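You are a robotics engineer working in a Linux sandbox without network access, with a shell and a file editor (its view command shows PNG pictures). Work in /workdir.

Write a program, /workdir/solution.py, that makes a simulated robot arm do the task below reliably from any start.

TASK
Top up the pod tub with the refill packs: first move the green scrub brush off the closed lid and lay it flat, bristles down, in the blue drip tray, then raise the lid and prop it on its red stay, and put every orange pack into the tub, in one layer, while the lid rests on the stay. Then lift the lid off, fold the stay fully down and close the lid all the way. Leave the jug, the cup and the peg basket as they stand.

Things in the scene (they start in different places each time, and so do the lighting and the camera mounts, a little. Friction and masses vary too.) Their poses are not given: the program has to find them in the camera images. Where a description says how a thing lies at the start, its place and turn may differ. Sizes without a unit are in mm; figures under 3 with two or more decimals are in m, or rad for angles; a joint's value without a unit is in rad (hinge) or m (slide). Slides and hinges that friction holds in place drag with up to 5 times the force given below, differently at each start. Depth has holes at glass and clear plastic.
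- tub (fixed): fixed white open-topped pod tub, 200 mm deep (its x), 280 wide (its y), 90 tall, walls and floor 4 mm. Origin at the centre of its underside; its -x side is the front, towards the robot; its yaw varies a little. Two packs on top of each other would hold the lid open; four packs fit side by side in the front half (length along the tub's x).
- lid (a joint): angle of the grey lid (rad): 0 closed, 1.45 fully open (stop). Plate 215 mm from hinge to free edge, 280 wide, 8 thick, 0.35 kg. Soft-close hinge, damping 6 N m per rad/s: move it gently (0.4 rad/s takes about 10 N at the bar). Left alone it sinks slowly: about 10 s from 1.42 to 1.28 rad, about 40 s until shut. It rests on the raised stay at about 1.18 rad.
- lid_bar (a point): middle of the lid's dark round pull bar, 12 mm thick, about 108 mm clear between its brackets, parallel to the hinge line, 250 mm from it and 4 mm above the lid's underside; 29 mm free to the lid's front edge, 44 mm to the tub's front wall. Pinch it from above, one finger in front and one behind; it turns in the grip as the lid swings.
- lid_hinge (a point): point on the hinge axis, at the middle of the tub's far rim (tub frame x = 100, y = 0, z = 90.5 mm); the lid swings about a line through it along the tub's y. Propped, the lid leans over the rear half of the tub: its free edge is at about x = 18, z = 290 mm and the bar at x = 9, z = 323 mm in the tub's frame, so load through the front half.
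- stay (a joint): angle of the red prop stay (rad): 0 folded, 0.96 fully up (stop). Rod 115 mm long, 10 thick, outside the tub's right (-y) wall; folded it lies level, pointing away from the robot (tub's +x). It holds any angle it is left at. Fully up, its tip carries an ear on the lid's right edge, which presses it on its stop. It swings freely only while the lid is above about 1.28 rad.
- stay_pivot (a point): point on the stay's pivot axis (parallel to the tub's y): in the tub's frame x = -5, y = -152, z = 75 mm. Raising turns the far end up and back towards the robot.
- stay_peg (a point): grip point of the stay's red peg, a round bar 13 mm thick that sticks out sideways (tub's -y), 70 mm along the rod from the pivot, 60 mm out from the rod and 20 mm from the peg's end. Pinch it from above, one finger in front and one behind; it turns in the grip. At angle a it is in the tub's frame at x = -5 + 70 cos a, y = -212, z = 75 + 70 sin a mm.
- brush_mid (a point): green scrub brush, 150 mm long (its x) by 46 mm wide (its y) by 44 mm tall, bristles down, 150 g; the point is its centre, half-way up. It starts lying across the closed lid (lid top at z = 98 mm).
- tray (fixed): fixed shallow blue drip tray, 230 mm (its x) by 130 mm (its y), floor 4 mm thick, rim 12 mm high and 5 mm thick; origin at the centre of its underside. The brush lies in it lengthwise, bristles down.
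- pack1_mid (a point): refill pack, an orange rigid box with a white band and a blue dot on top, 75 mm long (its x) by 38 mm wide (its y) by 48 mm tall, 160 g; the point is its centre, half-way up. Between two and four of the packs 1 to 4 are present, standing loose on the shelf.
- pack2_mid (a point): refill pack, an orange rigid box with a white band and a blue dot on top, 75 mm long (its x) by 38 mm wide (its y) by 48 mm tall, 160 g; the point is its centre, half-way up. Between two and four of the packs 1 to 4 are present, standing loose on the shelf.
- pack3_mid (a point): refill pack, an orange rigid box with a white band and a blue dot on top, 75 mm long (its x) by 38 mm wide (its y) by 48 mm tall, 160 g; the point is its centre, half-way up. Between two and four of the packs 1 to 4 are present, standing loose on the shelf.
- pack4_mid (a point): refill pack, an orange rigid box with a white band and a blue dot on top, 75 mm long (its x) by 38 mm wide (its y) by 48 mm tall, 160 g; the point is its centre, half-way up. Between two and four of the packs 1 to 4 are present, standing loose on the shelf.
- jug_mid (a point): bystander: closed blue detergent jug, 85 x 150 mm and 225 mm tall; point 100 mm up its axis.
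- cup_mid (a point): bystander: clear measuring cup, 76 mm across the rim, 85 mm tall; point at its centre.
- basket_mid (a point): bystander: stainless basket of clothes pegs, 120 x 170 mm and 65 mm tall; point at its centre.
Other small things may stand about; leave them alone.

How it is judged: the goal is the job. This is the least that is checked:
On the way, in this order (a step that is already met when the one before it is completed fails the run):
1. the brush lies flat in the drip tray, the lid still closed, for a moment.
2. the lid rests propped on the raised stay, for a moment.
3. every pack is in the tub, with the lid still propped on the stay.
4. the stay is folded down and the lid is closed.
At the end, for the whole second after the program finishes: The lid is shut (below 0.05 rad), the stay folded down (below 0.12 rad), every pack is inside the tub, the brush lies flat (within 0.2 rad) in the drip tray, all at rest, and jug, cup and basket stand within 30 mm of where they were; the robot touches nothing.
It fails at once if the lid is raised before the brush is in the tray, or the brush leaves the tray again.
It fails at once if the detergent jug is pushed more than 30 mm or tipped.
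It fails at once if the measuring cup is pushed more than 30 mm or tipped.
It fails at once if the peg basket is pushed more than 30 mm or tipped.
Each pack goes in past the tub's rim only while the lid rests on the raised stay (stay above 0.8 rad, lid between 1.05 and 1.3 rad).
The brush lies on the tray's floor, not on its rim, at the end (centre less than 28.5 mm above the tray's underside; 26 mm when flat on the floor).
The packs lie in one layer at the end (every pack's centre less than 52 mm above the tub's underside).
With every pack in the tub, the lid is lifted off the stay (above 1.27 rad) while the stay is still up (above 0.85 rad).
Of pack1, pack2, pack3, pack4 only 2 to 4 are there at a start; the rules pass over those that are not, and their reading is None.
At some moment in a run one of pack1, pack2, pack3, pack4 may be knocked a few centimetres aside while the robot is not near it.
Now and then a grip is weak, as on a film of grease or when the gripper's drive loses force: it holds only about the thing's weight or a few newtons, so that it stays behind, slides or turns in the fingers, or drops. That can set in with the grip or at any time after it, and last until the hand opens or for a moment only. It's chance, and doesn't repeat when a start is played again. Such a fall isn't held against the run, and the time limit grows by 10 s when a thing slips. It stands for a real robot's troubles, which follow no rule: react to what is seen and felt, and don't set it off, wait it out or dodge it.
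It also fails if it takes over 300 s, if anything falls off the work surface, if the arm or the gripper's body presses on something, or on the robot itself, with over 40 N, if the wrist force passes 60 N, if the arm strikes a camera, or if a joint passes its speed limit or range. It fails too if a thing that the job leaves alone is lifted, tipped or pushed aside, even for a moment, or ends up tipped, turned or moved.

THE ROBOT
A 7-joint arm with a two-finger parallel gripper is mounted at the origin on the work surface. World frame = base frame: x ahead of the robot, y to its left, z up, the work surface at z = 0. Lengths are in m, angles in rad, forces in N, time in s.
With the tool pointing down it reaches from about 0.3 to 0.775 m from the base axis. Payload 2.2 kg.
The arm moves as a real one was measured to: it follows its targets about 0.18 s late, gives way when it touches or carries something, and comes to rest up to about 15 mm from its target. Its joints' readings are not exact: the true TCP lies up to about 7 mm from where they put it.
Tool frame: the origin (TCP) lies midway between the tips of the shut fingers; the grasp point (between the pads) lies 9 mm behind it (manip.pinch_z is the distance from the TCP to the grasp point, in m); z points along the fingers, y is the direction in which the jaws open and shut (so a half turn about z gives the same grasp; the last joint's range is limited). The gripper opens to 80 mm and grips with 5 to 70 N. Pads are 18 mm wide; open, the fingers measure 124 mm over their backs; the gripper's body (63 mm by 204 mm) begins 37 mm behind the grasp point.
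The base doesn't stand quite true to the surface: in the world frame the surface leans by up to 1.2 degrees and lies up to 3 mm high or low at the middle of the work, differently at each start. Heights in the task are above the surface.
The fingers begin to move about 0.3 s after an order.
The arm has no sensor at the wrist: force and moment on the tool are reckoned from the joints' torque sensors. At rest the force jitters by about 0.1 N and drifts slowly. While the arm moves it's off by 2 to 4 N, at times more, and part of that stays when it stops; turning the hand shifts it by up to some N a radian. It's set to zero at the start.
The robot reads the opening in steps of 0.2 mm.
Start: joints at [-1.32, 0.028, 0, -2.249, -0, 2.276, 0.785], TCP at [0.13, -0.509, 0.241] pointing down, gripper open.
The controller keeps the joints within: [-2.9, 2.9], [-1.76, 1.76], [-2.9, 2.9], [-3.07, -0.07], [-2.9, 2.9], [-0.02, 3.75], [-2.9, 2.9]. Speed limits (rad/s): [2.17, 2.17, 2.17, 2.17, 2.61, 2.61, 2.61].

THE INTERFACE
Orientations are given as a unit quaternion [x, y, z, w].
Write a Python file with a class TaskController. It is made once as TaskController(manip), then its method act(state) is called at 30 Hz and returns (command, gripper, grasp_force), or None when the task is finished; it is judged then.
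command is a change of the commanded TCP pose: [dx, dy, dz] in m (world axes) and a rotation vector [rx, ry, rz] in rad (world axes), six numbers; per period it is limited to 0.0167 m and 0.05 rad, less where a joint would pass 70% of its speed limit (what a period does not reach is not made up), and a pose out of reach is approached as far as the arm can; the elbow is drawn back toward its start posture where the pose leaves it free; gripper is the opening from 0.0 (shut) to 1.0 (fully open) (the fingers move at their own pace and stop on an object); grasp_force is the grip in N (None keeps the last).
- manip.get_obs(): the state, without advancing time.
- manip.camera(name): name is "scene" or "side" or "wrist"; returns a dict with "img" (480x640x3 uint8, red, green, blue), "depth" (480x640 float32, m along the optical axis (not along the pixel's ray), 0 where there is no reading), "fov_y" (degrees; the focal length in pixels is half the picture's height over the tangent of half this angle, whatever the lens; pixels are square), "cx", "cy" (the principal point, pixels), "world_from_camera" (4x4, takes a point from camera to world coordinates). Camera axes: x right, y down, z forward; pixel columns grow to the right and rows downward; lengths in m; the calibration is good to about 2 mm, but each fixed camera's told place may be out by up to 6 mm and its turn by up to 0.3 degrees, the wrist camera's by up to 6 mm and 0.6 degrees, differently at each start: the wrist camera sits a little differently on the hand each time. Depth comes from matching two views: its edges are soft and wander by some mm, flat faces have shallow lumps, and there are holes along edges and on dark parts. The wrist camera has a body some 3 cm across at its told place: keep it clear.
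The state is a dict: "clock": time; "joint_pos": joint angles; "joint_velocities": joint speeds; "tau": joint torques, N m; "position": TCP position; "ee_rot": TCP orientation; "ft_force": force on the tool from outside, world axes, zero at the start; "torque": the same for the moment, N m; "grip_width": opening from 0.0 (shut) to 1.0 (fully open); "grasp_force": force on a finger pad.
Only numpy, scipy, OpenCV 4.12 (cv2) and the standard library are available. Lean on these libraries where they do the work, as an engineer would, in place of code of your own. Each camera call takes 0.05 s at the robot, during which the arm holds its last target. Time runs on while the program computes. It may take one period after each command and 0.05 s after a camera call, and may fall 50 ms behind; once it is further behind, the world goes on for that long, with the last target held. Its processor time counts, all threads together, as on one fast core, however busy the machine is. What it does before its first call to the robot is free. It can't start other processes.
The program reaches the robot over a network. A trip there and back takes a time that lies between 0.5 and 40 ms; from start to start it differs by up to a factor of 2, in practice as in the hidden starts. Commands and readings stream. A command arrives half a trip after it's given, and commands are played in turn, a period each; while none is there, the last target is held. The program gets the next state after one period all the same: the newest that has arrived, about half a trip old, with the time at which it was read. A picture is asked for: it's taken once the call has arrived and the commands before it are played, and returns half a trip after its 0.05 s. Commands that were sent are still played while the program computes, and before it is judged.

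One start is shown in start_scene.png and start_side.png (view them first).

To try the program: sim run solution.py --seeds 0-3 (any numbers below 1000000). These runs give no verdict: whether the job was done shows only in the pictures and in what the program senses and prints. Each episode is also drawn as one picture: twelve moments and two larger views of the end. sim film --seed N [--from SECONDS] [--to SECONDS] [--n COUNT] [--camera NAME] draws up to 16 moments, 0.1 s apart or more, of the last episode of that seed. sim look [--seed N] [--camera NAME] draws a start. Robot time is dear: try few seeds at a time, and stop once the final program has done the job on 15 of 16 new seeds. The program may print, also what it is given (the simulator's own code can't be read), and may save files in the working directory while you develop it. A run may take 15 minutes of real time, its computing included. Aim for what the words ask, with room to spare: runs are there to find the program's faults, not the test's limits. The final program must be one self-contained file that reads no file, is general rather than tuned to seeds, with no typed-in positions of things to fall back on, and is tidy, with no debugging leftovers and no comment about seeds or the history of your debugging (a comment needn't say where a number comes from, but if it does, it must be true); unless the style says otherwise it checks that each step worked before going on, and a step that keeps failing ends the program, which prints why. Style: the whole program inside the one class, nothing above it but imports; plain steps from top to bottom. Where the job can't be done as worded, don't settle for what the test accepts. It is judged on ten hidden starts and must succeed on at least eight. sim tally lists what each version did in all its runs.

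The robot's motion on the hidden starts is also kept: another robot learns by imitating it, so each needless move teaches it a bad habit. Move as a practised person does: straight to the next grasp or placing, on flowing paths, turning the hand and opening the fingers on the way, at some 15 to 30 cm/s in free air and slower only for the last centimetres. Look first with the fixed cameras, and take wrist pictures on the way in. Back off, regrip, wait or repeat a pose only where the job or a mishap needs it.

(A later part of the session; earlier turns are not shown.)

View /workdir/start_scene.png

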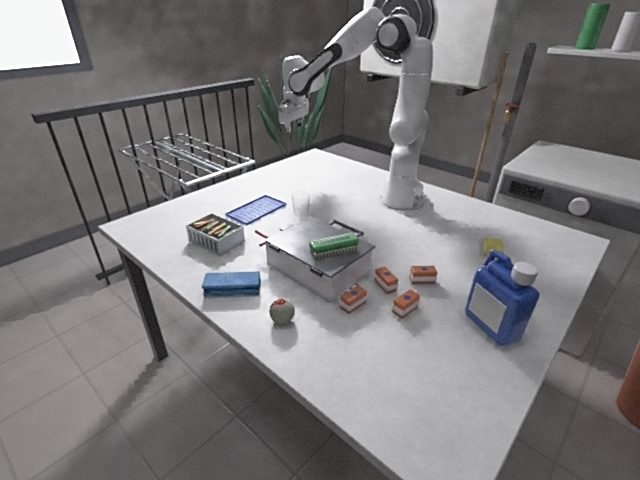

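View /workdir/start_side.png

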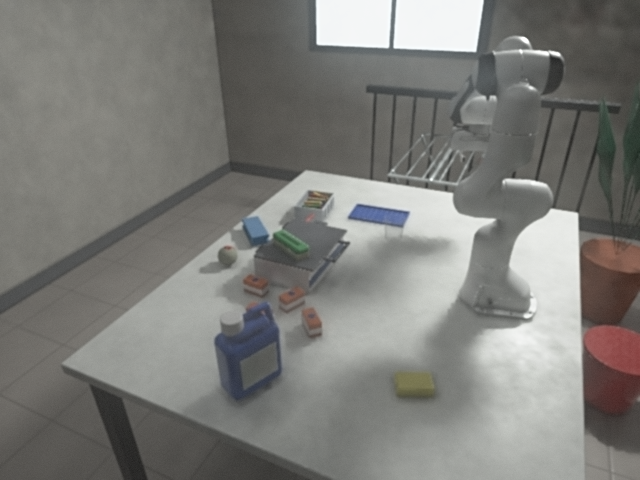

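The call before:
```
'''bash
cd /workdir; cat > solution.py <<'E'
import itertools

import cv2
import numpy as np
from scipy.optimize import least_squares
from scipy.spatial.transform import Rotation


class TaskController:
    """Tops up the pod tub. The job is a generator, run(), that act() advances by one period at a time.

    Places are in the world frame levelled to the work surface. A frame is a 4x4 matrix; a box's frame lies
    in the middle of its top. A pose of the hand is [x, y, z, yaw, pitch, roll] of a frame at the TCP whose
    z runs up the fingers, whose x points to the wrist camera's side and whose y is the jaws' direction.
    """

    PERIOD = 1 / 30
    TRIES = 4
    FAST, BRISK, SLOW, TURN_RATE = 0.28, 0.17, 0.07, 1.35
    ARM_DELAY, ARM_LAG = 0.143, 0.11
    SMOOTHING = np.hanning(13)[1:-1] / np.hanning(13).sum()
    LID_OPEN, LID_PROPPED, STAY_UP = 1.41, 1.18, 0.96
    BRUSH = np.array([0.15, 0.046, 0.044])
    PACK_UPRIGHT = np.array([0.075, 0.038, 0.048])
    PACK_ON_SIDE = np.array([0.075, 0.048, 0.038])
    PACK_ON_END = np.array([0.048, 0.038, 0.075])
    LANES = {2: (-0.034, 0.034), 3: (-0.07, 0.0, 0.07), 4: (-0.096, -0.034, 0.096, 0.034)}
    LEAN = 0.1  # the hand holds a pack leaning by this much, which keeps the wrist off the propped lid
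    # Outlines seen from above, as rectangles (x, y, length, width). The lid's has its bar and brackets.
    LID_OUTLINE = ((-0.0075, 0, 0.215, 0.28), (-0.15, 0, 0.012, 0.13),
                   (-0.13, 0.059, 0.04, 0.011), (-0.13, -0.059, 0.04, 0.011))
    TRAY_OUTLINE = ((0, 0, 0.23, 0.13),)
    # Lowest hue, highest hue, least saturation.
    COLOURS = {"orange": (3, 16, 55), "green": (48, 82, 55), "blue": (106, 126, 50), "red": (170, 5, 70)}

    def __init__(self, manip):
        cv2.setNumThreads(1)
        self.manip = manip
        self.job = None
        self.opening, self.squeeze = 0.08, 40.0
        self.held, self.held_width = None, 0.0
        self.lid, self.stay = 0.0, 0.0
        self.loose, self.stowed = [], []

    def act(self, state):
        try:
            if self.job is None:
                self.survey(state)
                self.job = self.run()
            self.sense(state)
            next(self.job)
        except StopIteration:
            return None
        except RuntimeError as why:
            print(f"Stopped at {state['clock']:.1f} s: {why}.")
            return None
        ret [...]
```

```text
0 1.05 0.010 0.033 tub [ 0.604  0.056 -0.085] [-0.01   0.003  0.     0.01 ] tray [-183. -529.] -0.17 br 0.139 lid 0.008 762
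     [([-181, 321, 47], 12, 0.038, 0.9), ([-322, 275, 47], 53, 0.038, 0.88), ([-162, 225, 48], 14, 0.038, 0.91)]
1 0.37 0.009 0.018 tub [ 0.597  0.098 -0.006] [ 0.009 -0.     0.     0.025] tray [-120. -407.] 0.00 br 0.141 lid -0.005 776
     [([-121, 205, 49], -83, 0.038, 0.88), ([31, 239, 47], -66, 0.038, 0.85)]
2 0.29 0.008 0.025 tub [ 0.583  0.049 -0.106] [ 0.001  0.004  0.    -0.012] tray [ -76. -494.] -0.25 br 0.140 lid 0.007 784
     [([-64, 276, 48], -16, 0.038, 0.86), ([-273, 242, 48], -12, 0.038, 0.84), ([-79, 414, 48], -38, 0.038, 0.83)]
3 0.25 0.007 0.023 tub [0.572 0.064 0.08 ] [ 0.002 -0.003  0.     0.024] tray [-191. -496.] 0.04 br 0.138 lid 0.003 713
     [([-112, 401, 46], 69, 0.038, 0.81), ([-173, 211, 45], -50, 0.038, 0.85), ([98, -451, 57], -49, 0.038, 0.84)]
4 0.23 0.009 0.017 tub [ 0.574  0.004 -0.021] [ 0.011 -0.005  0.     0.031] tray [ -61. -363.] 0.17 br 0.139 lid 0.011 788
     [([-237, 266, 47], 12, 0.038, 0.93), ([-4, 306, 48], 21, 0.038, 0.84)]
5 0.23 0.008 0.032 tub [ 0.573  0.114 -0.098] [0.    0.001 0.    0.017] tray [ -36. -470.] -0.02 br 0.140 lid -0.003 758
     [([48, 204, 47], 13, 0.038, 0.85), ([-182, 256, 46], -9, 0.038, 0.84), ([-60, 206, 47], 7, 0.038, 0.85), ([-78, 315, 49], 39, 0.038, 0.8)]
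6 0.27 0.009 0.045 tub [ 0.577  0.072 -0.04 ] [ 0.006 -0.011  0.    -0.012] tray [-142. -569.] -0.10 br 0.138 lid -0.005 664
     [([-175, 315, 47], -39, 0.038, 0.81), ([5, 299, 46], -25, 0.038, 0.8), ([-122, 192, 49], 50, 0.038, 0.71), ([-64, 420, 47], -88, 0.038, 0.82), ([117, -454, 55], -5, 0.038, 0.65), ([151, -369, 56], -19, 0.038, 0.44)]
7 0.29 0.009 0.030 tub [ 0.565  0.145 -0.067] [-0.006 -0.     0.    -0.001] tray [ -31. -495.] -0.13 br 0.142 lid 0.009 780
     [([-129, 341, 47], 69, 0.038, 0.82), ([-137, 204, 47], 15, 0.038, 0.82), ([-259, 198, 47], 33, 0.038, 0.86)]
8 0.21 0.008 0.017 tub [ 0.57  -0.089 -0.104] [ 0.    -0.004  0.     0.018] tray [-105. -402.] 0.00 br 0.139 lid -0.013 721
     [([-89, 237, 47], 45, 0.038, 0.87), ([-244, 497, 48], 12, 0.038, 0.82)]
9 0.27 0.009 0.024 tub [0.568 0.117 0.063] [0.011 0.013 0.    0.003] tray [-276. -488.] -0.10 br 0.140 lid -0.002 735
     [([14, 239, 45], 70, 0.038, 0.86), ([-122, 237, 46], 59, 0.038, 0.85)]
10 0.20 0.009 0.017 tub [ 0.615 -0.051 -0.086] [0.003 0.006 0.    0.023] tray [-181. -291.] -0.09 br 0.138 lid -0.000 779
     [([-53, 377, 49], 69, 0.038, 0.72), ([-238, 387, 47], 49, 0.038, 0.68)]
11 1.45 0.010 0.037 tub [0.604 0.055 0.045] [ 0.002 -0.005  0.     0.027] tray [-175. -418.] -0.21 br 0.140 lid -0.005 795
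     [([-120, 413, 49], -28, 0.038, 0.83), ([-94, 297, 48], -94, 0.038, 0.88), ([-224, 296, 49], -53, 0.038, 0.88), ([26, 233, 45], 14, 0.038, 0.91)]
12 0.25 0.009 0.030 tub [ 0.588 -0.06  -0.084] [0.003 0.002 0.    0.027] tray [ -22. -247.] -0.02 br 0.136 lid 0.006 694
     [([-161, 534, 48], 7, 0.038, 0.83), ([-151, 412, 49], 22, 0.038, 0.83), ([-4, 407, 48], 40, 0.038, 0.81), ([-110, 233, 48], 10, 0.038, 0.94)]
13 0.22 0.009 0.043 tub [ 0.581  0.134 -0.051] [0.001 0.006 0.    0.008] tray [ -77. -557.] 0.18 br 0.139 lid 0.010 622
     [([-114, 207, 49], -17, 0.038, 0.88), ([-106, 320, 48], 79, 0.038, 0.81), ([-208, 302, 47], -45, 0.038, 0.84), ([-227, 165, 50], -17, 0.038, 0.84), ([172, -469, 58], -26, 0.038, 0.78), ([152, -398, 59], -20, 0.038, 0.4)]
14 0.19 0.009 0.031 tub [0.598 0.018 0.046] [ 0.001 -0.001  0.     0.038] tray [ -90. -395.] -0.23 br 0.138 lid -0.012 727
     [([-229, 348, 46], 75, 0.038, 0.85), ([24, 282, 45], -24, 0.038, 0.9), ([-138, 285, 48], -8, 0.038, 0.83), ([-32, 407, 48], -53, 0.038, 0.81)]
15 0.30 0.008 0.030 tub [ 0.586 -0.053 -0.108] [0.005 0.006 0.    0.035] tray [ -48. -399.] 0.15 br 0.137 lid -0.005 790
     [([-258, 389, 48], -63, 0.038, 0.79), ([-215, 245, 47], -20, 0.038, 0.88), ([-83, 223, 45], 82, 0.038, 0.89), ([-78, 460, 47], 14, 0.038, 0.77)]
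16 0.22 0.009 0.030 tub [ 0.598  0.05  -0.022] [ 0.004 -0.004  0.    -0.007] tray [-148. -366.] 0.05 br 0.139 lid -0.004 773
     [([-93, 320, 49], -4, 0.038, 0.81), ([33, 236, 50], -66, 0.038, 0.82), ([-234, 291, 46], 93, 0.038, 0.87), ([-208, 167, 43], -65, 0.038, 0.89)]
17 0.22 0.009 0.038 tub [ 0.6    0.081 -0.027] [ 0.002  0.01   0.    -0.004] tray [ -54. -479.] 0.10 br 0.138 lid 0.006 792
     [([-169, 400, 46], 25, 0.038, 0.77), ([30, 255, 48], -67, 0.038, 0.81), ([-146, 309, 47], -37, 0.038, 0.81), ([-218, 246, 48], -14, 0.038, 0.83)]
18 0.21 0.008 0.030 tub [ 0.603 -0.001 -0.106] [ 0.004 -0.002  0.     0.049] tray [-152. -287.] 0.11 br 0.144 lid -0.003 749
     [([-187, 399, 48], 12, 0.038, 0.87), ([-80, 335, 48], 94, 0.038, 0.85), ([-172, 269, 46], -99, 0.038, 0.94), ([-292, 268, 45], 78, 0.038, 0.9)]
19 0.16 0.009 0.017 tub [ 0.593 -0.057 -0.094] [-0.014  0.007  0.    -0.004] tray [-220. -321.] -0.03 br 0.141 lid 0.011 727
     [([-171, 320, 49], 22, 0.038, 0.8), ([-36, 419, 50], 86, 0.038, 0.79)]
20 0.23 0.008 0.024 tub [ 0.576 -0.083  0.022] [-0.01  -0.001  0.    -0.039] tray [-100. -332.] -0.10 br 0.138 lid -0.015 748
     [([-159, 521, 47], -64, 0.038, 0.81), ([-27, 476, 48], -43, 0.038, 0.84), ([-101, 351, 47], 2, 0.038, 0.91)]
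21 0.24 0.009 0.031 tub [ 0.564  0.096 -0.09 ] [0.008 0.007 0.    0.003] tray [  22. -522.] 0.09 br 0.142 lid -0.004 709
     [([-206, 288, 49], 86, 0.038, 0.75), ([-53, 230, 48], 49, 0.038, 0.82), ([200, -352, 58], -17, 0.038, 0.48)]
22 0.19 0.010 0.034 tub [ 0.577 -0.024  0.023] [-0.002  0.008  0.     0.016] tray [-153. -363.] -0.23 br 0.143 lid -0.004 767
     [([-46, 356, 50], -61, 0.038, 0.85), ([-114, 285, 48], 70, 0.038, 0.79), ([-228, 356, 46], 35, 0.038, 0.82), ([22, 366, 48], -71, 0.038, 0.81)]
23 0.30 0.009 0.025 tub [ 0.596  0.047 -0.084] [-0.002  0.009  0.    -0.017] tray [-192. -347.] -0.09 br 0.140 lid -0.001 802
     [([-134, 373, 48], 52, 0.038, 0.73), ([-139, 206, 48], -36, 0.038, 0.85), ([-171, 104, 46], -77, 0.038, 0.6)]
24 0.21 0.009 0.025 tub [ 0.568 -0.027 -0.002] [-0.003  0.005  0.     0.009] tray [ -26. -279.] -0.01 br 0.140 lid -0.010 744
     [([-52, 391, 47], -65, 0.038, 0.84), ([-103, 289, 46], 53, 0.038, 0.84), ([-262, 342, 46], 56, 0.038, 0.85)]
25 0.22 0.009 0.037 tub [ 0.57  -0.064 -0.061] [0.005 0.002 0.    0.022] tray [-111. -416.] 0.21 br 0.138 lid -0.006 801
     [([-55, 508, 46], -52, 0.038, 0.84), ([-68, 397, 48], 7, 0.038, 0.82), ([34, 279, 47], 10, 0.038, 0.87), ([-183, 280, 47], -62, 0.038, 0.82)]
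26 0.24 0.010 0.035 tub [0.599 0.064 0.046] [-0.002  0.016  0.     0.012] tray [ -61. -488.] -0.09 br 0.143 lid 0.005 751
     [([-184, 361, 49], -55, 0.038, 0.82), ([-94, 219, 46], -71, 0.038, 0.94), ([-65, 417, 47], -3, 0.038, 0.84), ([-220, 170, 47], -70, 0.038, 0.87)]
27 0.22 0.009 0.031 tub [ 0.584  0.082 -0.042] [0.002 0.009 0.    0.022] tray [-146. -423.] -0.16 br 0.139 lid 0.016 779
     [([-125, 303, 48], 5, 0.038, 0.82), ([2, 258, 49], 33, 0.038, 0.81), ([-177, 174, 48], 34, 0.038, 0.77)]
28 0.21 0.009 0.033 tub [ 0.607  0.001 -0.11 ] [0.001 0.004 0.    0.006] tray [ -46. -366.] 0.13 br 0.140 lid -0.002 773
     [([-142, 367, 47], 92, 0.038, 0.82), ([-24, 297, 46], -87, 0.038, 0.86), ([-274, 451, 48], 40, 0.038, 0.77), ([-166, 246, 45], 82, 0.038, 0.85)]
29 0.24 0.009 0.025 tub [ 0.586  0.001 -0.04 ] [ 0.012 -0.008  0.    -0.022] tray [ -35. -382.] 0.07 br 0.141 lid -0.008 676
     [([36, 221, 47], -72, 0.038, 0.82), ([-198, 375, 46], -63, 0.038, 0.86), ([26, 357, 49], -36, 0.038, 0.81)]
30 0.24 0.010 0.033 tub [ 0.564 -0.087  0.002] [ 0.004 -0.003  0.     0.025] tray [ -15. -264.] 0.06 br 0.138 lid 0.004 732
     [([-150, 449, 49], -20, 0.038, 0.84), ([-161, 585, 45], -43, 0.038, 0.81), ([-72, 361, 47], 26, 0.038, 0.76), ([-39, 530, 48], 18, 0.038, 0.82)]
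31 0.26 0.009 0.039 tub [ 0.566  0.057 -0.021] [0.012 0.001 0.    0.042] tray [-118. -532.] 0.26 br 0.140 lid -0.015 700
     [([58, 241, 48], 68, 0.038, 0.77), ([-136, 277, 46], 4, 0.038, 0.85), ([-16, 306, 47], -63, 0.038, 0.84), ([-267, 274, 46], -2, 0.038, 0.85), ([82, -526, 63], -47, 0.038, 0.82)]
32 0.20 0.008 0.032 tub [ 0.562 -0.068 -0.05 ] [0.004 0.003 0.    0.034] tray [-128. -326.] -0.22 br 0.138 lid -0.007 772
     [([-49, 410, 48], 77, 0.038, 0.81), ([-141, 354, 47], 74, 0.038, 0.76), ([4, 331, 48], 46, 0.038, 0.78), ([-189, 529, 46], 19, 0.038, 0.78)]
33 0.17 0.008 0.017 tub [ 0.587  0.112 -0.054] [-0.005 -0.002  0.     0.036] tray [  37. -451.] 0.02 br 0.143 lid 0.010 579
     [([-230, 314, 47], -66, 0.038, 0.81), ([-219, 181, 46], 82, 0.038, 0.87)]
34 0.20 0.009 0.032 tub [0.605 0.07  0.031] [ 0.009 -0.004  0.     0.02 ] tray [-245. -474.] 0.11 br 0.142 lid 0.009 796
     [([-55, 257, 47], 65, 0.038, 0.76), ([31, 209, 51], -27, 0.038, 0.84), ([-150, 347, 47], 42, 0.038, 0.72), ([-196, 247, 48], 50, 0.038, 0.72)]
35 0.18 0.009 0.038 tub [0.601 0.031 0.085] [ 0.005 -0.002  0.     0.044] tray [-206. -409.] -0.15 br 0.139 lid -0.000 755
     [([-217, 311, 46], -29, 0.038, 0.91), ([-81, 434, 47], -20, 0.038, 0.83), ([10, 274, 48], -46, 0.038, 0.91), ([-160, 216, 47], 73, 0.038, 0.86)]
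```

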